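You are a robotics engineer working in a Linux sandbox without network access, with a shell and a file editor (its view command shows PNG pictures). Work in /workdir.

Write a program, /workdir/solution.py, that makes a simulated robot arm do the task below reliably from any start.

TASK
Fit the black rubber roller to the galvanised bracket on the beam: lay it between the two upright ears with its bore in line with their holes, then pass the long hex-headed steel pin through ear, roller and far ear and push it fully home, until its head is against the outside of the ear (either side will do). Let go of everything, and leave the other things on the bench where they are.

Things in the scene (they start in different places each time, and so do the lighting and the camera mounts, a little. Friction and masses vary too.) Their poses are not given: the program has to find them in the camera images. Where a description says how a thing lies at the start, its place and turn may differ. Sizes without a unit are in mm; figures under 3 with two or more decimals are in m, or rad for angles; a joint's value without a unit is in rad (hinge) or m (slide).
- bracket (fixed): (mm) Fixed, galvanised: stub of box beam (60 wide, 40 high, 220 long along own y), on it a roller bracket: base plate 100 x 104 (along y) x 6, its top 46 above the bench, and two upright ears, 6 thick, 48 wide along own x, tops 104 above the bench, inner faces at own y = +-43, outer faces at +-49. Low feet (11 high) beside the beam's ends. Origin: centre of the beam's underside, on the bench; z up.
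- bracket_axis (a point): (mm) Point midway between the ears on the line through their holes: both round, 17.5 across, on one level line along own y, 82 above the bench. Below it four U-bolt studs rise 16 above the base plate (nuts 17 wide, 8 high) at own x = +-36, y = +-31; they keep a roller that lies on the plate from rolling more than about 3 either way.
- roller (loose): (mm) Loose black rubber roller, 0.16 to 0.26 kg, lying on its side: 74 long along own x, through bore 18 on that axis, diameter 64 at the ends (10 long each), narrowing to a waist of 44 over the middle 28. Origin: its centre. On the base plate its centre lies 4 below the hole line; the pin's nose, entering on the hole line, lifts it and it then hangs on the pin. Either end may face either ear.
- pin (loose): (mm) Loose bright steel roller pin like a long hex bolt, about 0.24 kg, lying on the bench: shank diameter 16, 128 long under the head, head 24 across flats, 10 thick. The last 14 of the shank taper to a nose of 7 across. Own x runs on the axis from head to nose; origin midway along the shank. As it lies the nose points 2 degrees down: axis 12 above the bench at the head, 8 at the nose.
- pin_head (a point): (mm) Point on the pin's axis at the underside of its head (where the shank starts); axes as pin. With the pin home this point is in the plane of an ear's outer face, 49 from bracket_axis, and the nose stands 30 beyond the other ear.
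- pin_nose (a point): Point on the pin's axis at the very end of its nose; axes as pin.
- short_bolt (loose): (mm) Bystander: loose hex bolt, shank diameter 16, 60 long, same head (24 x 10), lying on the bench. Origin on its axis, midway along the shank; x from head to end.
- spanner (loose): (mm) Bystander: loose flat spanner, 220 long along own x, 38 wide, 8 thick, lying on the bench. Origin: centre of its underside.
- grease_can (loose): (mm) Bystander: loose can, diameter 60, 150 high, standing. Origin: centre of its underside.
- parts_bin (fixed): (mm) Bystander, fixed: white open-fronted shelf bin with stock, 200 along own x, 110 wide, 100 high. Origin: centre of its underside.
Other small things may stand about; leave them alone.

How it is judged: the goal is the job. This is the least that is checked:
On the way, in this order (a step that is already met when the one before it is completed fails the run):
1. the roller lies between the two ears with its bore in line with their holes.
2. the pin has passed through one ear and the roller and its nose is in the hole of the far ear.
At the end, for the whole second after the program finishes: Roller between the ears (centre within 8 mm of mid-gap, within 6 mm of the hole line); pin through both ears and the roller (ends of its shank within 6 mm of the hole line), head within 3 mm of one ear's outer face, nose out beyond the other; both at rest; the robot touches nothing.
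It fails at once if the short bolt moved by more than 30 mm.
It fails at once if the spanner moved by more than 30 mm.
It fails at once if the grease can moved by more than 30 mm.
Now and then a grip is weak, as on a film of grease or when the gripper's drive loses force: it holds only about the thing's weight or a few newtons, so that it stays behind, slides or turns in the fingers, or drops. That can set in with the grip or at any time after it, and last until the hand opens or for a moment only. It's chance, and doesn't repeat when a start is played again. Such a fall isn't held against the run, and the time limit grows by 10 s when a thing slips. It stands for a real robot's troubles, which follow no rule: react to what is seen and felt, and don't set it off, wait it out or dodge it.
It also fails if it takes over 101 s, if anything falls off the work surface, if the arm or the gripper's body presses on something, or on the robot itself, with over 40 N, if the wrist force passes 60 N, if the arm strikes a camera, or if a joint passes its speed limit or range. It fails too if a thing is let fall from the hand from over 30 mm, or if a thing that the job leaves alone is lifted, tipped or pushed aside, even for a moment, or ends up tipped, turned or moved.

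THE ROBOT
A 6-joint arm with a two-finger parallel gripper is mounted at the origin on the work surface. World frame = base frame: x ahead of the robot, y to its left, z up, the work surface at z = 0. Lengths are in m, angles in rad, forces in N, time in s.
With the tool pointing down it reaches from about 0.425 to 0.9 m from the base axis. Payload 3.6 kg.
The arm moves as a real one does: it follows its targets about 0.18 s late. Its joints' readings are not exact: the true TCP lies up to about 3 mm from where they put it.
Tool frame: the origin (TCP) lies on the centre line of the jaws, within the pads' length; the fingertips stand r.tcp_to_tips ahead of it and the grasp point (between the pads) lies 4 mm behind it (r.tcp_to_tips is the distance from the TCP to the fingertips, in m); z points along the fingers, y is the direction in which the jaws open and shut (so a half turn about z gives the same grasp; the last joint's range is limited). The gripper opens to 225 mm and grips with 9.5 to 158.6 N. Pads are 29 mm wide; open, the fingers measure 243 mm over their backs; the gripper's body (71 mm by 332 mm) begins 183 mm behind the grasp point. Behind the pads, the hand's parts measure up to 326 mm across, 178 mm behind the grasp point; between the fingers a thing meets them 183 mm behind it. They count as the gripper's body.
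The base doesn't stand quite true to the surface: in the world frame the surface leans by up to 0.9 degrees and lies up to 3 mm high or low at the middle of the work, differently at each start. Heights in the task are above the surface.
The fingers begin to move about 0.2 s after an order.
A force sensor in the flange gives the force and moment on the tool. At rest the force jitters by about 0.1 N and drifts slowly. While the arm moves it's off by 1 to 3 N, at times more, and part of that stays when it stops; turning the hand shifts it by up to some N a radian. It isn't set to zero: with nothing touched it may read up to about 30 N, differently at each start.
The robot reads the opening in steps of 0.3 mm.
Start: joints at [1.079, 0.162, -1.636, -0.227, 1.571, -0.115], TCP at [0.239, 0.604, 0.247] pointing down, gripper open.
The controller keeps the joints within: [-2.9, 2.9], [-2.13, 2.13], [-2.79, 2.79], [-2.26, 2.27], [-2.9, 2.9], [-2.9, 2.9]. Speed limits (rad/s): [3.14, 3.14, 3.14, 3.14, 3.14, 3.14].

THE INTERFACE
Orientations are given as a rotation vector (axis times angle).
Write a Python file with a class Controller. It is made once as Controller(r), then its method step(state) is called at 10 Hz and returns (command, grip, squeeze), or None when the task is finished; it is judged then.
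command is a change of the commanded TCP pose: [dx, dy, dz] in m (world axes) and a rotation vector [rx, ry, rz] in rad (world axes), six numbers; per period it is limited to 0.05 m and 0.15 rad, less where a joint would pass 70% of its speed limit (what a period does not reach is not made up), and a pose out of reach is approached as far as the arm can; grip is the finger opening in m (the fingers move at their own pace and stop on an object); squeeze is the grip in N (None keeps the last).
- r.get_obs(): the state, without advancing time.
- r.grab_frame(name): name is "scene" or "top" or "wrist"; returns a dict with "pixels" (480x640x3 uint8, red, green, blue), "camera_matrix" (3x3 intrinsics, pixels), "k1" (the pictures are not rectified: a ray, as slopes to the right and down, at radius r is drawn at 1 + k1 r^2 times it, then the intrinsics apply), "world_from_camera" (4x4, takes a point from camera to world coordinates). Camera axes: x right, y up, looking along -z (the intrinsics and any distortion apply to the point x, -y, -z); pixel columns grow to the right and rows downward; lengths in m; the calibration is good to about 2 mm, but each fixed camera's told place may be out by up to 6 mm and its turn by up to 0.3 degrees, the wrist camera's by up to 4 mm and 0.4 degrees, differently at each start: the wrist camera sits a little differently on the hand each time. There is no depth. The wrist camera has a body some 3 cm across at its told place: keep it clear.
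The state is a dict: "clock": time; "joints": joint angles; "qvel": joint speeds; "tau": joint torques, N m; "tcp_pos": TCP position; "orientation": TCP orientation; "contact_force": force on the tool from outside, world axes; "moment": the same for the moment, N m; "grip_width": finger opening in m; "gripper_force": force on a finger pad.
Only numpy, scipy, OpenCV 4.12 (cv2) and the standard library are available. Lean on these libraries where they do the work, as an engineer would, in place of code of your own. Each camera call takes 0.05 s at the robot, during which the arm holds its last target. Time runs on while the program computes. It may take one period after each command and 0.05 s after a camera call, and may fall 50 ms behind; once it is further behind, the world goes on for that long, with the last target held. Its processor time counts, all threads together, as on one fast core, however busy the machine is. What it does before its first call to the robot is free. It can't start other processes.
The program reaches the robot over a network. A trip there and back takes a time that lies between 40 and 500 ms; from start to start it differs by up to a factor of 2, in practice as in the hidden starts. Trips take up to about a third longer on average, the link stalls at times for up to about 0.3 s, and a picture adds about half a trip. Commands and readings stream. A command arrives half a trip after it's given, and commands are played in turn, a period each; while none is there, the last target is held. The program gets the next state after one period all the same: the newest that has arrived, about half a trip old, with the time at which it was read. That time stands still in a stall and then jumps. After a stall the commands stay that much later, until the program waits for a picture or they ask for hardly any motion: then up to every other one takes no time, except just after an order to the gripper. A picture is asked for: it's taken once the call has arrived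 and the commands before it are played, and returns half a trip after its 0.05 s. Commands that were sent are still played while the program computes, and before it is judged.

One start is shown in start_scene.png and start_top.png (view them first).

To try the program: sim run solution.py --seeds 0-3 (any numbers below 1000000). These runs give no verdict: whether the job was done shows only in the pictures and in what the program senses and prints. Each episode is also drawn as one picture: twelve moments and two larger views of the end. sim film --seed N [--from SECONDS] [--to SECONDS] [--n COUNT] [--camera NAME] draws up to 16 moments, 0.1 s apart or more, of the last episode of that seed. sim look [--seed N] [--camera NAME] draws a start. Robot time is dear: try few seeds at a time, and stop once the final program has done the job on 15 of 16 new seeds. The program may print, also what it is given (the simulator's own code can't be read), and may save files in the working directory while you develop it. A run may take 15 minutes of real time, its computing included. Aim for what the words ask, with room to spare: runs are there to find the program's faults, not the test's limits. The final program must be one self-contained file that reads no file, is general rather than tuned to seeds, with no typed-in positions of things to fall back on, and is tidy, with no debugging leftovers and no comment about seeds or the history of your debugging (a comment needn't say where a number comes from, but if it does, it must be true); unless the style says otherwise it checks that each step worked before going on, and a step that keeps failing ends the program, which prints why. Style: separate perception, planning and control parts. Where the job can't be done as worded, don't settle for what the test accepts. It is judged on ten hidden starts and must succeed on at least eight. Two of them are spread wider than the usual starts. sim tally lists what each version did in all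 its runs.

View /workdir/start_scene.png

View /workdir/start_top.png

```bash
cd /workdir; ls -la; sim --help; sim run --help; sim look --help; sim film --help; nproc; python3 -c "import numpy,scipy,cv2;print(numpy.__version__,scipy.__version__,cv2.__version__)"
```

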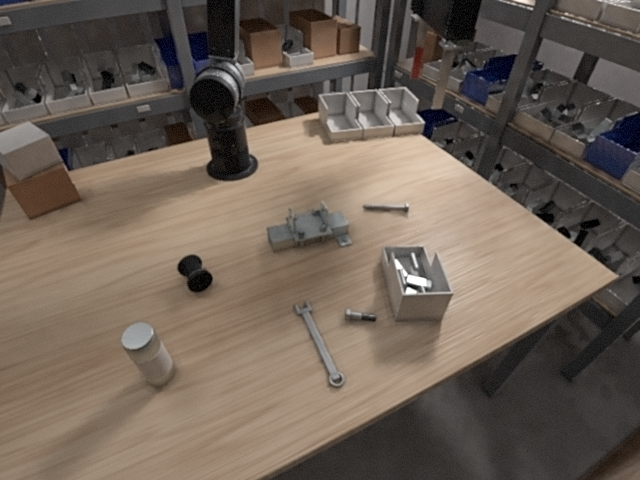

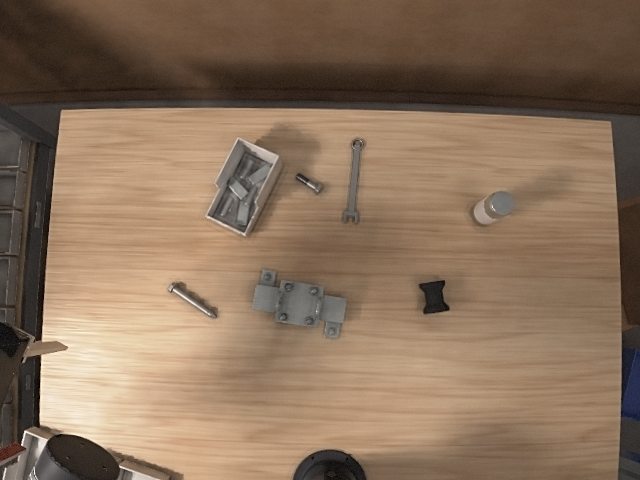

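```text
total 808
drwxr-xr-x  3 agent agent   4096 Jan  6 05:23 .
drwxr-xr-x 23 root  root    4096 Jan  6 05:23 ..
drwxr-xr-x  2 agent agent   4096 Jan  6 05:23 pics
-rw-r--r--  1 agent agent 435590 Jan  1  1970 start_scene.png
-rw-r--r--  1 agent agent 373570 Jan  1  1970 start_top.png
usage: sim [-h] {run,look,film,tally} ...

positional arguments:
  {run,look,film,tally}

options:
  -h, --help            show this help message and exit
usage: sim run [-h] [--seeds SEEDS] [--film] program

positional arguments:
  program

options:
  -h, --help     show this help message and exit
  --seeds SEEDS
  --film
usage: sim look [-h] [--seed SEED] [--camera CAMERA]

options:
  -h, --help       show this help message and exit
  --seed SEED
  --camera CAMERA
usage: sim film [-h] [--seed SEED] [--from START] [--to STOP] [--n N]
                [--camera CAMERA]

options:
  -h, --help       show this help message and exit
  --seed SEED
  --from START
  --to STOP
  --n N
  --camera CAMERA
4
2.3.5 1.16.1 4.12.0
```

```bash
cd /workdir; for s in 1 2 3 4 5 6; do sim look --seed $s --camera top; done; sim look --seed 1 --camera wrist; ls pics; sim tally
```

```text
picture: /workdir/pics/look_1.png
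picture: /workdir/pics/look_2.png
picture: /workdir/pics/look_3.png
picture: /workdir/pics/look_4.png
picture: /workdir/pics/look_5.png
picture: /workdir/pics/look_6.png
picture: /workdir/pics/look_7.png
look_1.png
look_2.png
look_3.png
look_4.png
look_5.png
look_6.png
look_7.png
no runs yet
```

```bash
cd /workdir; python3 -c "
import cv2,numpy as np
im=[cv2.imread(f'pics/look_{i}.png') for i in range(1,8)]
print([i.shape for i in im])
cv2.imwrite('m.png',np.vstack([np.hstack(im[0:2]),np.hstack(im[2:4]),np.hstack(im[4:6])]))"
```

View /workdir/m.png

View /workdir/pics/look_7.png

```text
[(480, 640, 3), (480, 640, 3), (480, 640, 3), (480, 640, 3), (480, 640, 3), (480, 640, 3), (480, 640, 3)]
```

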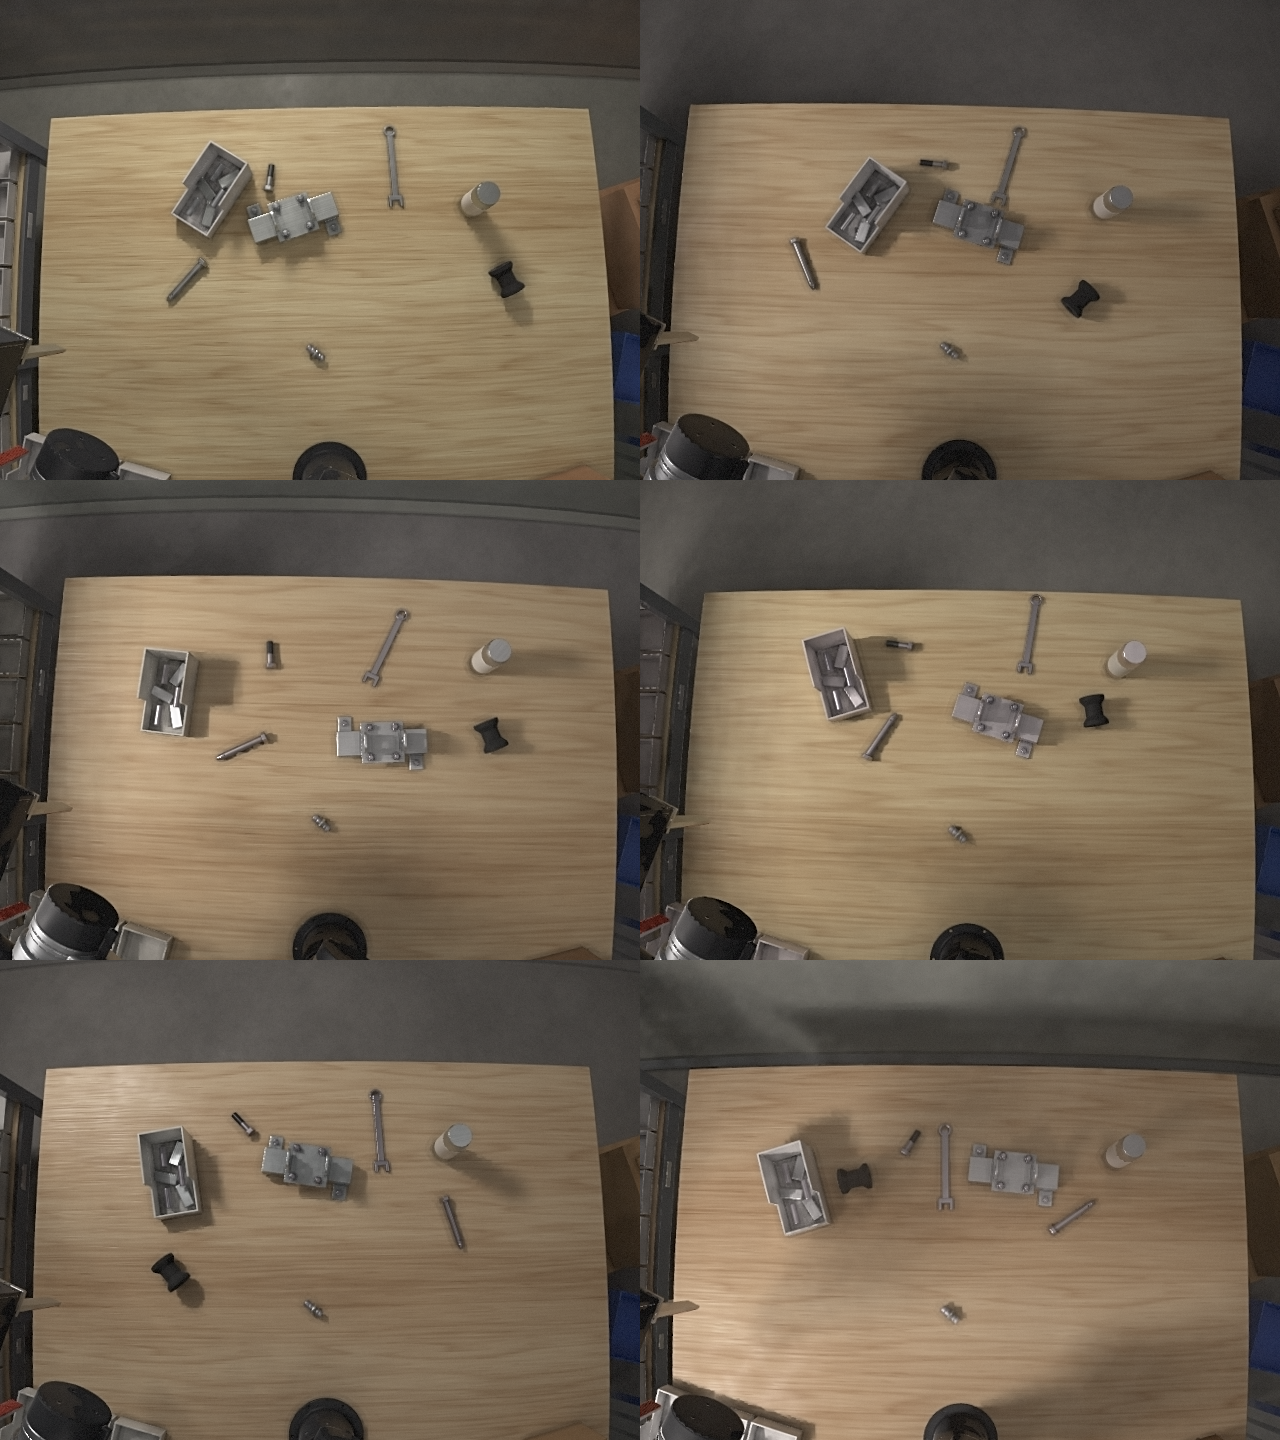

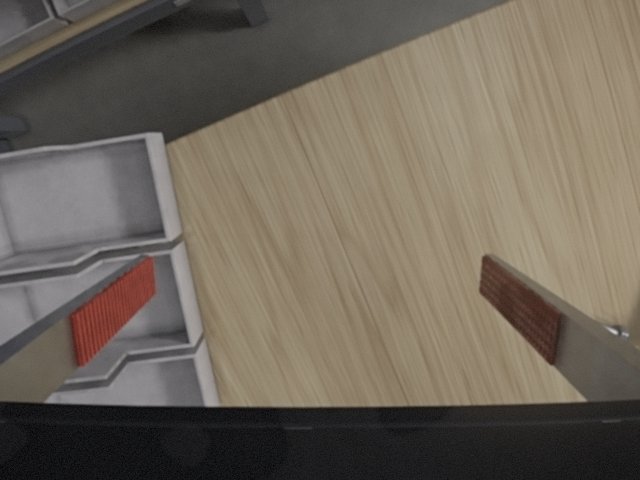

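```bash
cd /workdir; mkdir -p data; cat > probe.py <<'E'
import numpy as np, pickle, time
class Controller:
    def __init__(s,r):
        s.r=r; s.n=0
        np.set_printoptions(precision=4,suppress=True)
        print([a for a in dir(r) if not a.startswith('_')], r.tcp_to_tips)
        print(r.get_obs())
        d={}
        for c in ('scene','top','wrist'):
            f=r.grab_frame(c); d[c]=f
            print(c,{k:v for k,v in f.items() if k!='pixels'}, r.get_obs()['clock'])
        d['obs']=r.get_obs()
        pickle.dump(d,open('data/probe.pkl','wb'))
    def step(s,st):
        s.n+=1
        print(s.n,st['clock'],st['tcp_pos'],st['grip_width'],st['gripper_force'],st['contact_force'])
        if s.n>35: return None
        return ([0.02 if 3<s.n<9 else 0,0,0,0,0,0], 0.225 if s.n<4 else 0.0, 30)
E
sim run probe.py --seeds 1; ls pics data
```

```text
seed 1: ran (5.4 s)
  peaks (forces smoothed over 0.04 s; joint_speed as a share of its limit): {'wrist_N': 3.58, 'joint_speed': 0.09}
  printed:
    ['Unreachable', 'get_obs', 'grab_frame', 'tcp_to_tips'] 0.008
    {'clock': 0.0, 'joints': array([ 1.0787,  0.1619, -1.6363, -0.2264,  1.5708, -0.1153]), 'qvel': array([-0.0004,  0.0003, -0.0013, -0.0002,  0.0019,  0.0013]), 'tau': array([ -0.6303, -50.5997,  40.8636, -11.1023,  -0.0395,   0.0061]), 'tcp_pos': array([0.239 , 0.6042, 0.246 ]), 'orientation': array([ 2.5978,  1.7659, -0.0013]), 'contact_force': array([  1.9915, -12.5613,  -5.7154]), 'moment': array([-0.1235,  0.0594, -0.1518]), 'gripper_force': 0.0, 'grip_width': 0.224924}
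    scene {'camera_matrix': array([[367.6895,   0.    , 309.1026],
           [  0.    , 367.6895, 241.9102],
           [  0.    ,   0.    ,   1.    ]]), 'k1': -0.05356718566275592, 'world_from_camera': array([[ 0.4772, -0.605 ,  0.6373,  1.1379],
           [ 0.8788,  0.3278, -0.3469, -0.2777],
           [ 0.0009,  0.7256,  0.6881,  0.6958],
           [ 0.    ,  0.    ,  0.    ,  1.    ]])} 0.1333
    top {'camera_matrix': array([[490.8349,   0.    , 315.6869],
           [  0.    , 490.8349, 246.6824],
           [  0.    ,   0.    ,   1.    ]]), 'k1': -0.13026772631599412, 'world_from_camera': array([[-0.0201,  0.9936, -0.1111,  0.4326],
           [-0.9998, -0.0202,  0.0001,  0.0311],
           [-0.0021,  0.1111,  0.9938,  1.2329],
           [ 0.    ,  0.    ,  0.    ,  1.    ]])} 0.325
    wrist {'camera_matrix': array([[447.0635,   0.    , 319.4451],
           [  0.    , 447.0635, 234.792 ],
           [  0.    ,   0.    ,   1.    ]]), 'k1': -0.06737406012913759, 'world_from_camera': array([[ 0.9302,  0.3573,  0.084 ,  0.2745],
           [-0.367 ,  0.9054,  0.2135,  0.6926],
           [ 0.0003, -0.2295,  0.9733,  0.5321],
           [ 0.    ,  0.    ,  0.    ,  1.    ]])} 0.5
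    1 0.5 [0.239  0.6042 0.246 ] 0.224924 0.0 [  2.0839 -12.5     -5.2819]
    2 0.6 [0.239  0.6042 0.246 ] 0.224924 0.0 [  1.9947 -12.547   -5.429 ]
    3 0.7 [0.239  0.6042 0.246 ] 0.224924 0.0 [  1.9945 -12.2373  -5.488 ]
    4 0.7833 [0.239  0.6042 0.246 ] 0.224924 0.0 [  1.9442 -12.4478  -5.4562]
    5 0.9 [0.239  0.6042 0.246 ] 0.224924 0.0 [  1.9733 -12.4857  -5.5028]
    6 1.0 [0.2397 0.6039 0.246 ] 0.224924 0.0 [ -2.1654 -13.3634  -3.8329]
    7 1.1 [0.2502 0.6043 0.2466] 0.224647 0.0 [ -1.9133 -12.5522  -5.8074]
    8 1.2 [0.2678 0.605  0.2472] 0.215506 0.0 [  0.8368 -12.1586  -5.7537]
    9 1.3 [0.2873 0.6049 0.2469] 0.202487 0.0 [  0.7837 -12.281   -3.687 ]
    10 1.4 [0.3075 0.6048 0.2468] 0.189191 0.0 [  2.4494 -11.7544  -5.9288]
    11 1.4667 [0.3205 0.6047 0.2466] 0.18005000000000002 0.0 [  5.095  -11.1155  -6.3878]
    12 1.6 [0.3349 0.6043 0.2464] 0.162045 0.0 [  2.9104 -11.3715  -6.4067]
    13 1.7 [0.3379 0.6044 0.2465] 0.148472 0.0 [  1.8605 -12.4519  -5.616 ]
    14 1.8 [0.3387 0.6045 0.2466] 0.13517600000000002 0.0 [  1.4055 -12.202   -5.088 ]
    15 1.9 [0.3389 0.6045 0.2467] 0.121603 0.0 [  1.584  -12.2795  -5.4078]
    16 2.0 [0.339  0.6045 0.2467] 0.10803 0.0 [  1.3589 -12.3559  -5.4272]
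    17 2.1 [0.339  0.6045 0.2466] 0.094734 0.0 [  1.3804 -12.2659  -5.0743]
    18 2.1917 [0.3391 0.6045 0.2466] 0.08226900000000001 0.0 [  1.2775 -12.2128  -5.3999]
    19 2.3 [0.3391 0.6045 0.2466] 0.06758800000000001 0.0 [  1.5386 -12.1623  -5.5844]
    20 2.4 [0.3392 0.6045 0.2466] 0.054015 0.0 [  1.1473 -12.2603  -5.3643]
    21 2.5 [0.3392 0.6044 0.2466] 0.040719 0.0 [  1.2722 -12.2485  -5.4789]
    22 2.6 [0.3392 0.6044 0.2466] 0.027146 0.0 [  1.2566 -12.2863  -5.731 ]
    23 2.7 [0.3392 0.6044 0.2465] 0.013573 0.0 [  1.1619 -12.0857  -5.5055]
    24 2.8 [0.3392 0.6044 0.2465] 0.002493 0.0 [  1.5008 -12.3653  -5.5779]
    25 2.9 [0.3391 0.6045 0.2466] 0.000554 0.0 [  1.4682 -12.3368  -5.7163]
    26 2.9917 [0.3392 0.6044 0.2466] 0.000554 0.0 [  1.4568 -12.3857  -5.6023]
    27 3.1 [0.3392 0.6044 0.2465] 0.000554 0.0 [  1.3482 -12.2842  -5.4047]
    28 3.2 [0.3392 0.6044 0.2466] 0.000554 0.0 [  1.6101 -12.2069  -5.5007]
    29 3.3 [0.3392 0.6044 0.2466] 0.000554 0.0 [  1.2537 -12.6263  -5.4746]
    30 3.4 [0.3392 0.6044 0.2465] 0.000554 0.0 [  1.5172 -12.3017  -5.3249]
    31 3.5 [0.3392 0.6044 0.2465] 0.000554 0.0 [  1.5141 -12.208   -5.6179]
    32 3.5917 [0.3392 0.6044 0.2465] 0.000554 0.0 [  1.5379 -12.2582  -5.678 ]
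    33 3.7 [0.3392 0.6044 0.2466] 0.000554 0.0 [  1.5346 -12.414   -5.5599]
    34 3.8 [0.3392 0.6044 0.2465] 0.000554 0.0 [  1.6335 -12.3043  -5.6019]
    35 3.9 [0.3392 0.6044 0.2465] 0.000554 0.0 [  1.3596 -12.2778  -5.5106]
    36 4.0 [0.3392 0.6044 0.2465] 0.000554 0.0 [  1.5498 -12.1942  -5.5658]
seed 1 drawn, picture: /workdir/pics/film_1_1.png
1 run
data:
probe.pkl

pics:
film_1_1.png
look_1.png
look_2.png
look_3.png
look_4.png
look_5.png
look_6.png
look_7.png
```

View /workdir/pics/film_1_1.png

```bash
cd /workdir; python3 -c "
import pickle,numpy as np,cv2
from scipy.spatial.transform import Rotation as R
np.set_printoptions(precision=4,suppress=True)
d=pickle.load(open('data/probe.pkl','rb'));o=d['obs']
T=np.eye(4);T[:3,:3]=R.from_rotvec(o['orientation']).as_matrix();T[:3,3]=o['tcp_pos']
print(T);print(np.linalg.inv(T)@d['wrist']['world_from_camera'])
cv2.imwrite('m.png',cv2.resize(d['top']['pixels'][100:380,140:560,::-1],None,fx=3,fy=3,interpolation=cv2.INTER_CUBIC))
"; for s in 7 8 9 10 11 12 13 14 15 16 17 18; do sim look --seed $s --camera top; done;  python3 -c "
import cv2,numpy as np
im=[cv2.imread(f'pics/look_{i}.png')[80:400,40:620] for i in range(8,20)]
cv2.imwrite('m2.png',np.vstack([np.hstack(im[i:i+3]) for i in range(0,12,3)]))"
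```

View /workdir/m.png

View /workdir/m2.png

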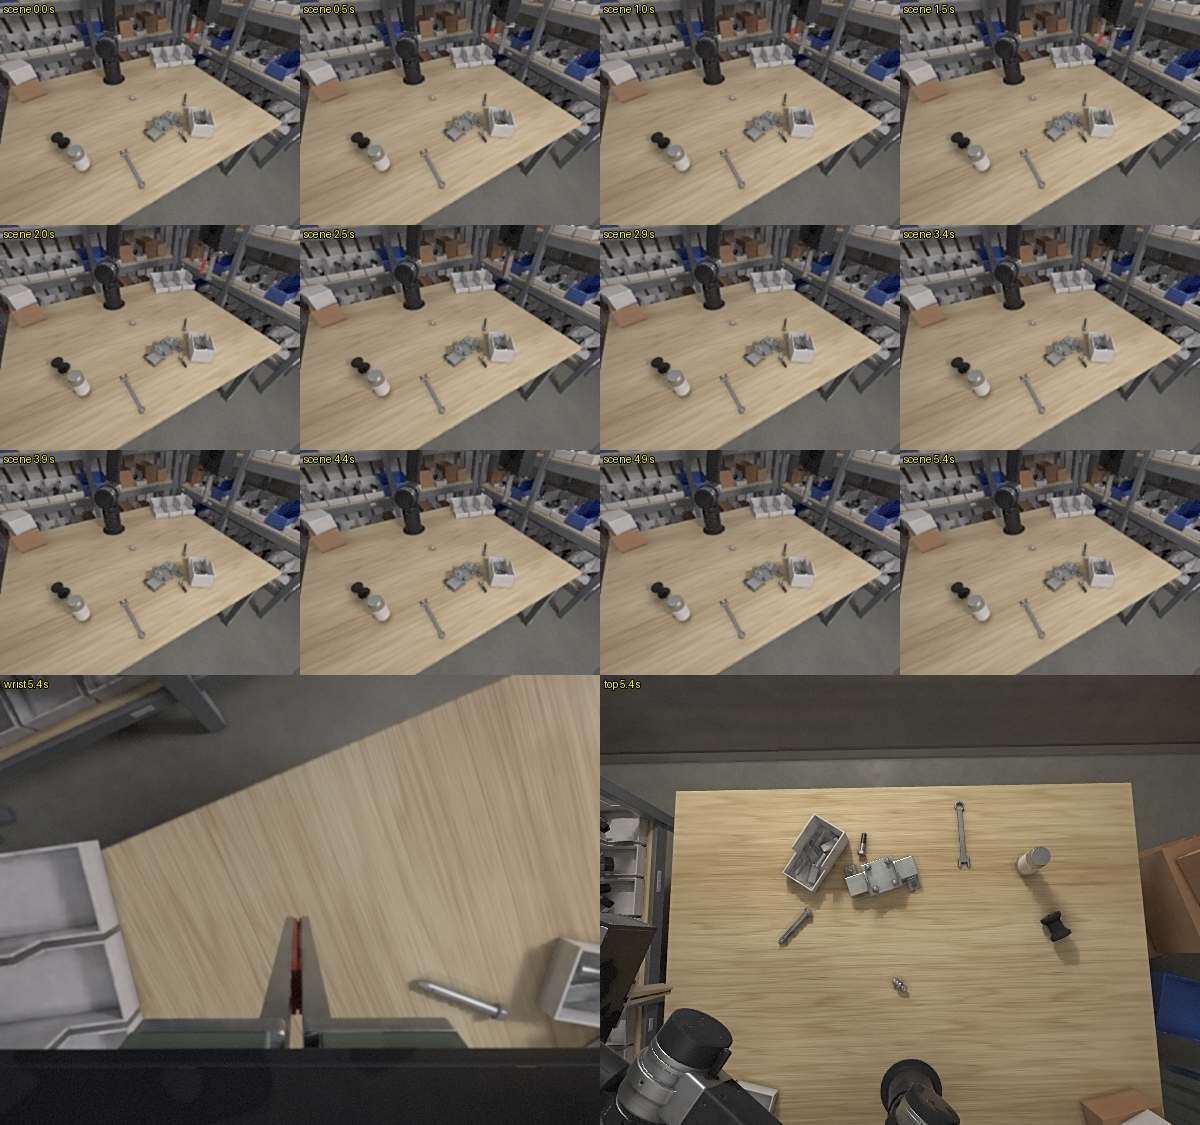

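```text
[[ 0.368   0.9298 -0.0004  0.239 ]
 [ 0.9298 -0.368  -0.0008  0.6042]
 [-0.0009 -0.0001 -1.      0.246 ]
 [ 0.      0.      0.      1.    ]]
[[ 0.001   0.9735  0.2286  0.095 ]
 [ 1.     -0.0009 -0.0006  0.0004]
 [-0.0004  0.2286 -0.9735 -0.2861]
 [ 0.      0.      0.      1.    ]]
picture: /workdir/pics/look_8.png
picture: /workdir/pics/look_9.png
picture: /workdir/pics/look_10.png
picture: /workdir/pics/look_11.png
picture: /workdir/pics/look_12.png
picture: /workdir/pics/look_13.png
picture: /workdir/pics/look_14.png
picture: /workdir/pics/look_15.png
picture: /workdir/pics/look_16.png
picture: /workdir/pics/look_17.png
picture: /workdir/pics/look_18.png
picture: /workdir/pics/look_19.png
```

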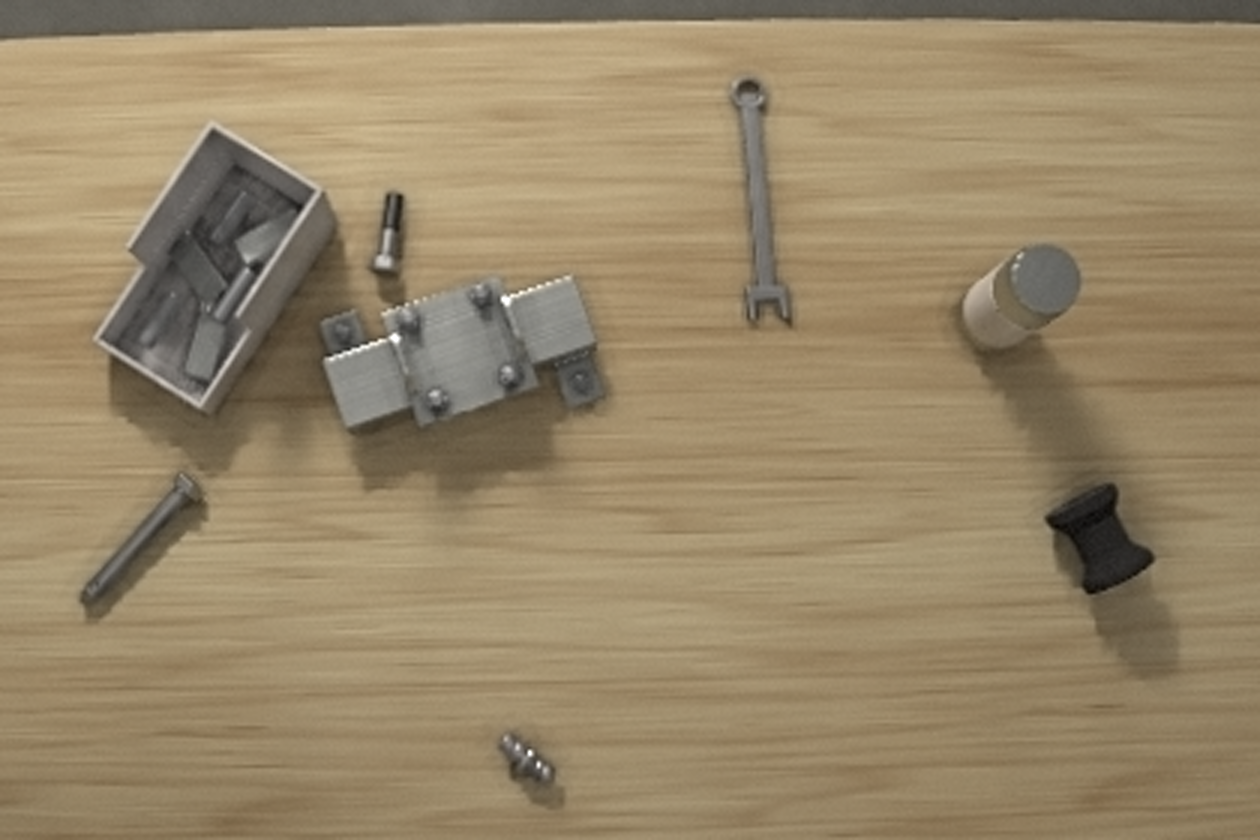

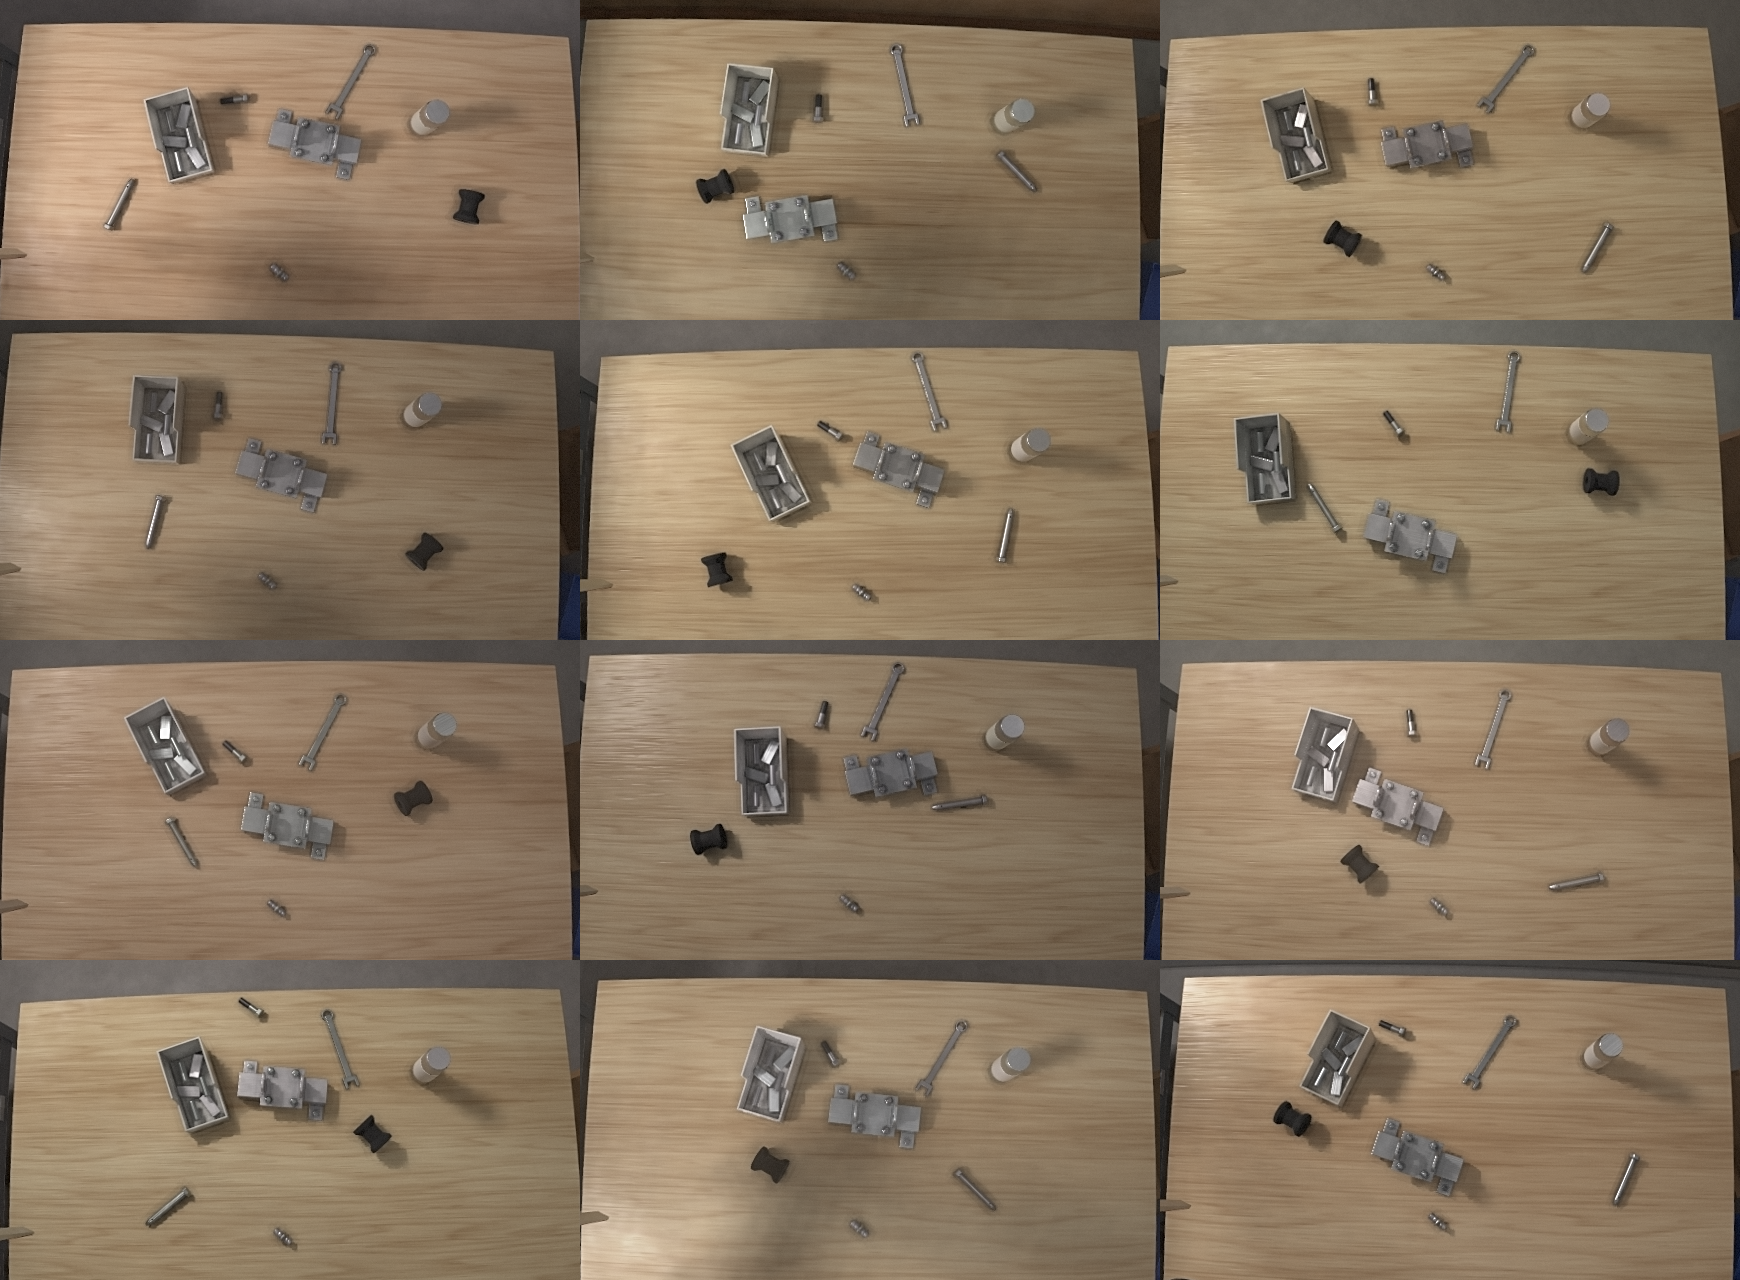

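```bash
cd /workdir; cat > probe2.py <<'E'
import numpy as np, pickle, cv2
from scipy.spatial.transform import Rotation as R
np.set_printoptions(precision=4,suppress=True,linewidth=200)
def down(h): return R.from_euler('z',h)*R.from_euler('x',np.pi)
def back(f,uv,z):
    n=cv2.undistortPoints(np.array([[uv]],float),f['camera_matrix'],np.array([f['k1'],0,0,0]))[0,0]
    T=f['world_from_camera']; d=T[:3,:3]@[n[0],-n[1],-1]; return T[:3,3]+d*(z-T[2,3])/d[2]
class Controller:
    def __init__(s,r):
        s.r=r; s.st=r.get_obs(); s.p=s.st['tcp_pos'].copy(); s.R=R.from_rotvec(s.st['orientation']); s.g=0.225; s.sq=20
        s.gen=s.run(); s.log=[]
    def step(s,st):
        s.st=st
        try: p,Q=next(s.gen)
        except StopIteration:
            pickle.dump(s.log,open('data/p2.pkl','wb')); return None
        c=np.r_[p-s.p,(Q*s.R.inv()).as_rotvec()]; s.p,s.R=p,Q
        return c,s.g,s.sq
    def move(s,p,Q=None,v=0.3):
        p=np.array(p,float);Q=Q or s.R; p0,Q0=s.p,s.R; w=(Q*Q0.inv()).as_rotvec()
        n=int(max(3,np.linalg.norm(p-p0)/v*15,np.linalg.norm(w)/1.2*15))+1
        for i in range(1,n+1):
            t=i/n;t=t*t*(3-2*t); yield p0+t*(p-p0),R.from_rotvec(t*w)*Q0
    def wait(s,n):
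        for i in range(n): yield s.p,s.R
    def snap(s,tag,cams=('wrist',)):
        yield from s.wait(6)
        for c in cams:
            f=s.r.grab_frame(c); o=s.r.get_obs(); s.log.append((tag,c,f,o))
        T=np.eye(4);T[:3,:3]=R.from_rotvec(o['orientation']).as_matrix();T[:3,3]=o['tcp_pos']
        print(tag,o['clock'],o['tcp_pos']-s.p,(R.from_rotvec(o['orientation'])*s.R.inv()).as_rotvec(),o['joints'],o['contact_force'],o['moment'])
    def run(s):
        top=s.r.grab_frame('top'); s.log.append(('start','top',top,s.st))
        b=back(top,(293,217),0.046); ro=back(top,(507,279),0.032); pn=back(top,(187,280),0.01)
        print(b,ro,pn)
        yield from s.snap('open')
        s.g=0.1
        yield from s.move([pn[0],pn[1],0.2],down(1.2)); yield from s.move([pn[0],pn[1],0.06]); yield from s.snap('pin')
        yield from s.move([pn[0],pn[1],0.16])
        h=np.radians(105)
        yield from s.move([b[0],b[1],0.15],down(h)); yield from s.snap('b1',('wrist','scene'))
        a=np.array([np.cos(h),np.sin(h),0])
        yield from s.move(np.r_[b[:2],0.125]-a*0.17); yield from s.snap('b2')
        yield from s.move(np.r_[b[:2],0.085]-a*0.17); s.g=0.016; yield from s.snap('b3',('wrist','scene'))
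        yield from s.move(np.r_[b[:2],0.15]-a*0.17); s.g=0.1
        yield from s.move(np.r_[b[:2],0.15],down(h-np.pi/2)); yield from s.snap('b4')
        yield from s.move(np.r_[ro[:2],0.2],down(0.3)); yield from s.move(np.r_[ro[:2],0.1]); yield from s.snap('roller')
        s.g=0.0
        yield from s.move([0.55,-0.25,0.1],down(0)); yield from s.move([0.55,-0.25,0.022]); yield from s.snap('low',('wrist','scene'))
        f0=s.st['contact_force'].copy()
        for i in range(70):
            f=s.st['contact_force']-f0
            if i>15: print('%.2f cmd %.2f meas %.2f'%(s.st['clock'],s.p[2]*1e3,s.st['tcp_pos'][2]*1e3),f)
            if f[2]>12: break
            yield s.p-[0,0,0.0003],s.R
        for i in range(12):
            print('%.2f cmd %.2f meas %.2f'%(s.st['clock'],s.p[2]*1e3,s.st['tcp_pos'][2]*1e3),s.st['contact_force']-f0); yield s.p,s.R
        yield from s.move(s.p+[0,0,0.05])
E
sim run probe2.py --seeds 1; python3 -c "
import pickle,numpy as np,cv2
from scipy.spatial.transform import Rotation as R
np.set_printoptions(precision=4,suppress=True)
L=pickle.load(open('data/p2.pkl','rb'))
im=[]
for t,c,f,o in L:
  if c=='wrist':
    T=np.eye(4);T[:3,:3]=R.from_rotvec(o['orientation']).as_matrix();T[:3,3]=o['tcp_pos']
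    X=np.linalg.inv(T)@f['world_from_camera'];print(t,X[:3,3],R.from_matrix(X[:3,:3]).as_rotvec())
  if c!='top' and t!='open': im.append(f['pixels'][...,::-1])
cv2.imwrite('m.png',np.vstack([np.hstack(im[i:i+3]) for i in range(0,9,3)]))
"
```

View /workdir/m.png

```text
seed 1: ran (29.29 s)
  peaks (forces smoothed over 0.04 s; joint_speed as a share of its limit): {'wrist_N': 46.43, 'joint_speed': 0.43}
  printed:
    [0.6396 0.0851 0.046 ] [ 0.476  -0.4445  0.032 ] [0.4916 0.3561 0.01  ]
    open 0.925 [ 0. -0.  0.] [ 0. -0. -0.] [ 1.0787  0.1618 -1.6363 -0.2264  1.5708 -0.1153] [  1.8877 -12.3747  -5.4324] [-0.1391  0.0362 -0.1614]
    pin 4.3 [0.0003 0.0001 0.0007] [ 0.0005 -0.001   0.0002] [ 0.5033  0.2951 -2.0899 -0.8153  1.5708 -0.6969] [  1.8593 -12.1356  -5.1464] [-0.1359  0.0452 -0.15  ]
    b1 7.4833 [0.0002 0.0004 0.0005] [0.0014 0.0001 0.0001] [ 0.016   0.2328 -1.8453 -0.5073  1.5722 -1.8167] [ 3.7181 -9.3091 -5.213 ] [-0.1164 -0.0342 -0.0726]
    b2 9.175 [0.0002 0.0006 0.0005] [0.0016 0.0001 0.0003] [-0.2239  0.3522 -1.7599 -0.5409  1.5723 -2.0568] [ 3.9311 -9.3326 -5.3359] [-0.1217 -0.0129 -0.0615]
    b3 10.5417 [0.0003 0.0004 0.0006] [ 0.0015 -0.0001  0.    ] [-0.2242  0.4058 -1.8168 -0.6516  1.5723 -2.0569] [ 4.1424 -9.7836 -5.0869] [-0.1393 -0.0202 -0.0617]
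    b4 13.725 [0.0001 0.0002 0.0005] [ 0.0001 -0.0008  0.0003] [ 0.0164  0.2323 -1.8466 -0.509   1.5708 -0.2457] [ -2.3883 -13.3979  -5.4654] [-0.0244  0.1354 -0.2253]
    roller 17.95 [ 0.0001 -0.0001  0.0008] [-0.0006 -0.0006  0.0002] [-0.8663  0.3111 -1.9089 -0.6501  1.5708 -1.1665] [ -2.3981 -13.0097  -5.0546] [-0.0168  0.1059 -0.2374]
    low 20.425 [0.0003 0.0004 0.0006] [ 0.0001 -0.0013  0.0001] [-0.5504  0.3694 -2.1413 -0.941   1.5715 -0.5506] [ -3.6542 -12.6526  -5.5154] [-0.0022  0.1317 -0.2475]
    22.02 cmd 17.20 meas 18.51 [ 0.3744 -0.1434  0.0058]
    22.12 cmd 16.90 meas 18.19 [ 0.5431 -0.0762 -0.2052]
    22.23 cmd 16.60 meas 17.88 [ 0.8182 -0.2623  0.0465]
    22.32 cmd 16.30 meas 17.62 [ 0.619  -0.0357 -0.297 ]
    22.43 cmd 16.00 meas 17.30 [ 0.6888 -0.2026 -0.1748]
    22.52 cmd 15.70 meas 16.98 [ 0.377  -0.3294  0.2381]
    22.62 cmd 15.40 meas 16.71 [ 0.2399 -0.1807  0.2295]
    22.73 cmd 15.10 meas 16.37 [ 0.7806 -0.1519  0.0805]
    22.82 cmd 14.80 meas 16.08 [ 0.7548 -0.0532  0.1205]
    22.93 cmd 14.50 meas 15.80 [0.797  0.0499 0.2567]
    23.02 cmd 14.20 meas 15.48 [0.4532 0.0764 0.2614]
    23.12 cmd 13.90 meas 15.18 [0.3588 0.1485 0.0376]
    23.23 cmd 13.60 meas 14.95 [0.7984 0.0788 0.1525]
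    23.32 cmd 13.30 meas 14.63 [0.4885 0.0125 0.1726]
    23.43 cmd 13.00 meas 14.30 [0.6032 0.1754 0.1784]
    23.52 cmd 12.70 meas 14.02 [0.6547 0.0527 0.1314]
    23.62 cmd 12.40 meas 13.73 [ 0.6949 -0.0207  0.2543]
    23.73 cmd 12.10 meas 13.43 [ 0.3965  0.0653 -0.1067]
    23.82 cmd 11.80 meas 13.10 [ 1.1187 -0.2295  0.0531]
    23.93 cmd 11.50 meas 12.80 [ 0.6773 -0.0571  0.0113]
    24.02 cmd 11.20 meas 12.49 [ 0.7729  0.2736 -0.1111]
    24.11 cmd 10.90 meas 12.27 [ 0.6113 -0.0324 -0.1689]
    24.23 cmd 10.60 meas 11.92 [0.4564 0.1624 0.1166]
    24.32 cmd 10.30 meas 11.63 [0.696  0.0122 0.2026]
    24.43 cmd 10.00 meas 11.35 [ 0.6724 -0.0945 -0.1578]
    24.52 cmd 9.70 meas 11.03 [ 0.7767  0.1198 -0.3478]
    24.62 cmd 9.40 meas 10.70 [ 0.3642  0.2681 -0.3059]
    24.73 cmd 9.10 meas 10.40 [0.7499 0.2415 0.1132]
    24.82 cmd 8.80 meas 10.11 [ 0.6331  0.1774 -0.1275]
    24.93 cmd 8.50 meas 9.81 [ 0.6152  0.0944 -0.1074]
    25.02 cmd 8.20 meas 9.54 [0.8713 0.0073 0.1152]
    25.12 cmd 7.90 meas 9.24 [ 0.8225 -0.0871  0.1436]
    25.23 cmd 7.60 meas 8.91 [ 0.586  -0.0398  0.1175]
    25.32 cmd 7.30 meas 8.63 [1.0048 0.0338 0.196 ]
    25.42 cmd 7.00 meas 8.34 [0.3411 0.1784 0.1385]
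    25.52 cmd 6.70 meas 8.04 [ 0.7195  0.0469 -0.1051]
    25.62 cmd 6.40 meas 7.73 [ 0.8468 -0.0922 -0.1338]
    25.73 cmd 6.10 meas 7.41 [ 0.907  -0.0102 -0.0192]
    25.82 cmd 5.80 meas 7.12 [ 0.8195 -0.0279  0.1427]
    25.92 cmd 5.50 meas 6.84 [ 0.8076  0.1388 -0.0727]
    26.02 cmd 5.20 meas 6.52 [ 0.8028  0.0803 -0.106 ]
    26.12 cmd 4.90 meas 6.32 [-3.9488  3.0128  8.7685]
    26.23 cmd 4.60 meas 6.29 [-9.6156  6.197  18.3351]
    26.23 cmd 4.60 meas 6.29 [-9.6156  6.197  18.3351]
    26.32 cmd 4.60 meas 6.23 [-14.8529   9.5931  27.7526]
    26.43 cmd 4.60 meas 6.19 [-19.767   12.1553  35.337 ]
    26.52 cmd 4.60 meas 6.21 [-20.8075  13.0369  37.4053]
    26.62 cmd 4.60 meas 6.22 [-21.3801  13.229   38.0071]
    26.71 cmd 4.60 meas 6.20 [-21.6204  13.1158  38.0671]
    26.80 cmd 4.60 meas 6.19 [-21.6024  13.0893  38.2548]
    26.80 cmd 4.60 meas 6.19 [-21.6024  13.0893  38.2548]
    27.02 cmd 4.60 meas 6.21 [-21.3807  13.225   38.0208]
    27.12 cmd 4.60 meas 6.21 [-21.5408  13.0616  38.0977]
    27.23 cmd 4.60 meas 6.20 [-21.3775  13.1018  38.0709]
    27.32 cmd 4.60 meas 6.21 [-21.411   13.3378  37.967 ]
seed 1 drawn, picture: /workdir/pics/film_2_1.png
1 run
open [ 0.095   0.0004 -0.2861] [2.1001 2.098  0.2426]
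pin [ 0.095   0.0004 -0.2862] [2.1001 2.098  0.2424]
b1 [ 0.0951  0.0004 -0.2861] [2.1    2.098  0.2425]
b2 [ 0.0951  0.0004 -0.2861] [2.1001 2.0979 0.2426]
b3 [ 0.095   0.0004 -0.2862] [2.0999 2.098  0.2425]
b4 [ 0.0951  0.0006 -0.2861] [2.1    2.098  0.2426]
roller [ 0.095   0.0005 -0.2863] [2.1    2.098  0.2423]
low [ 0.095   0.0005 -0.2863] [2.1001 2.0981 0.2422]
```

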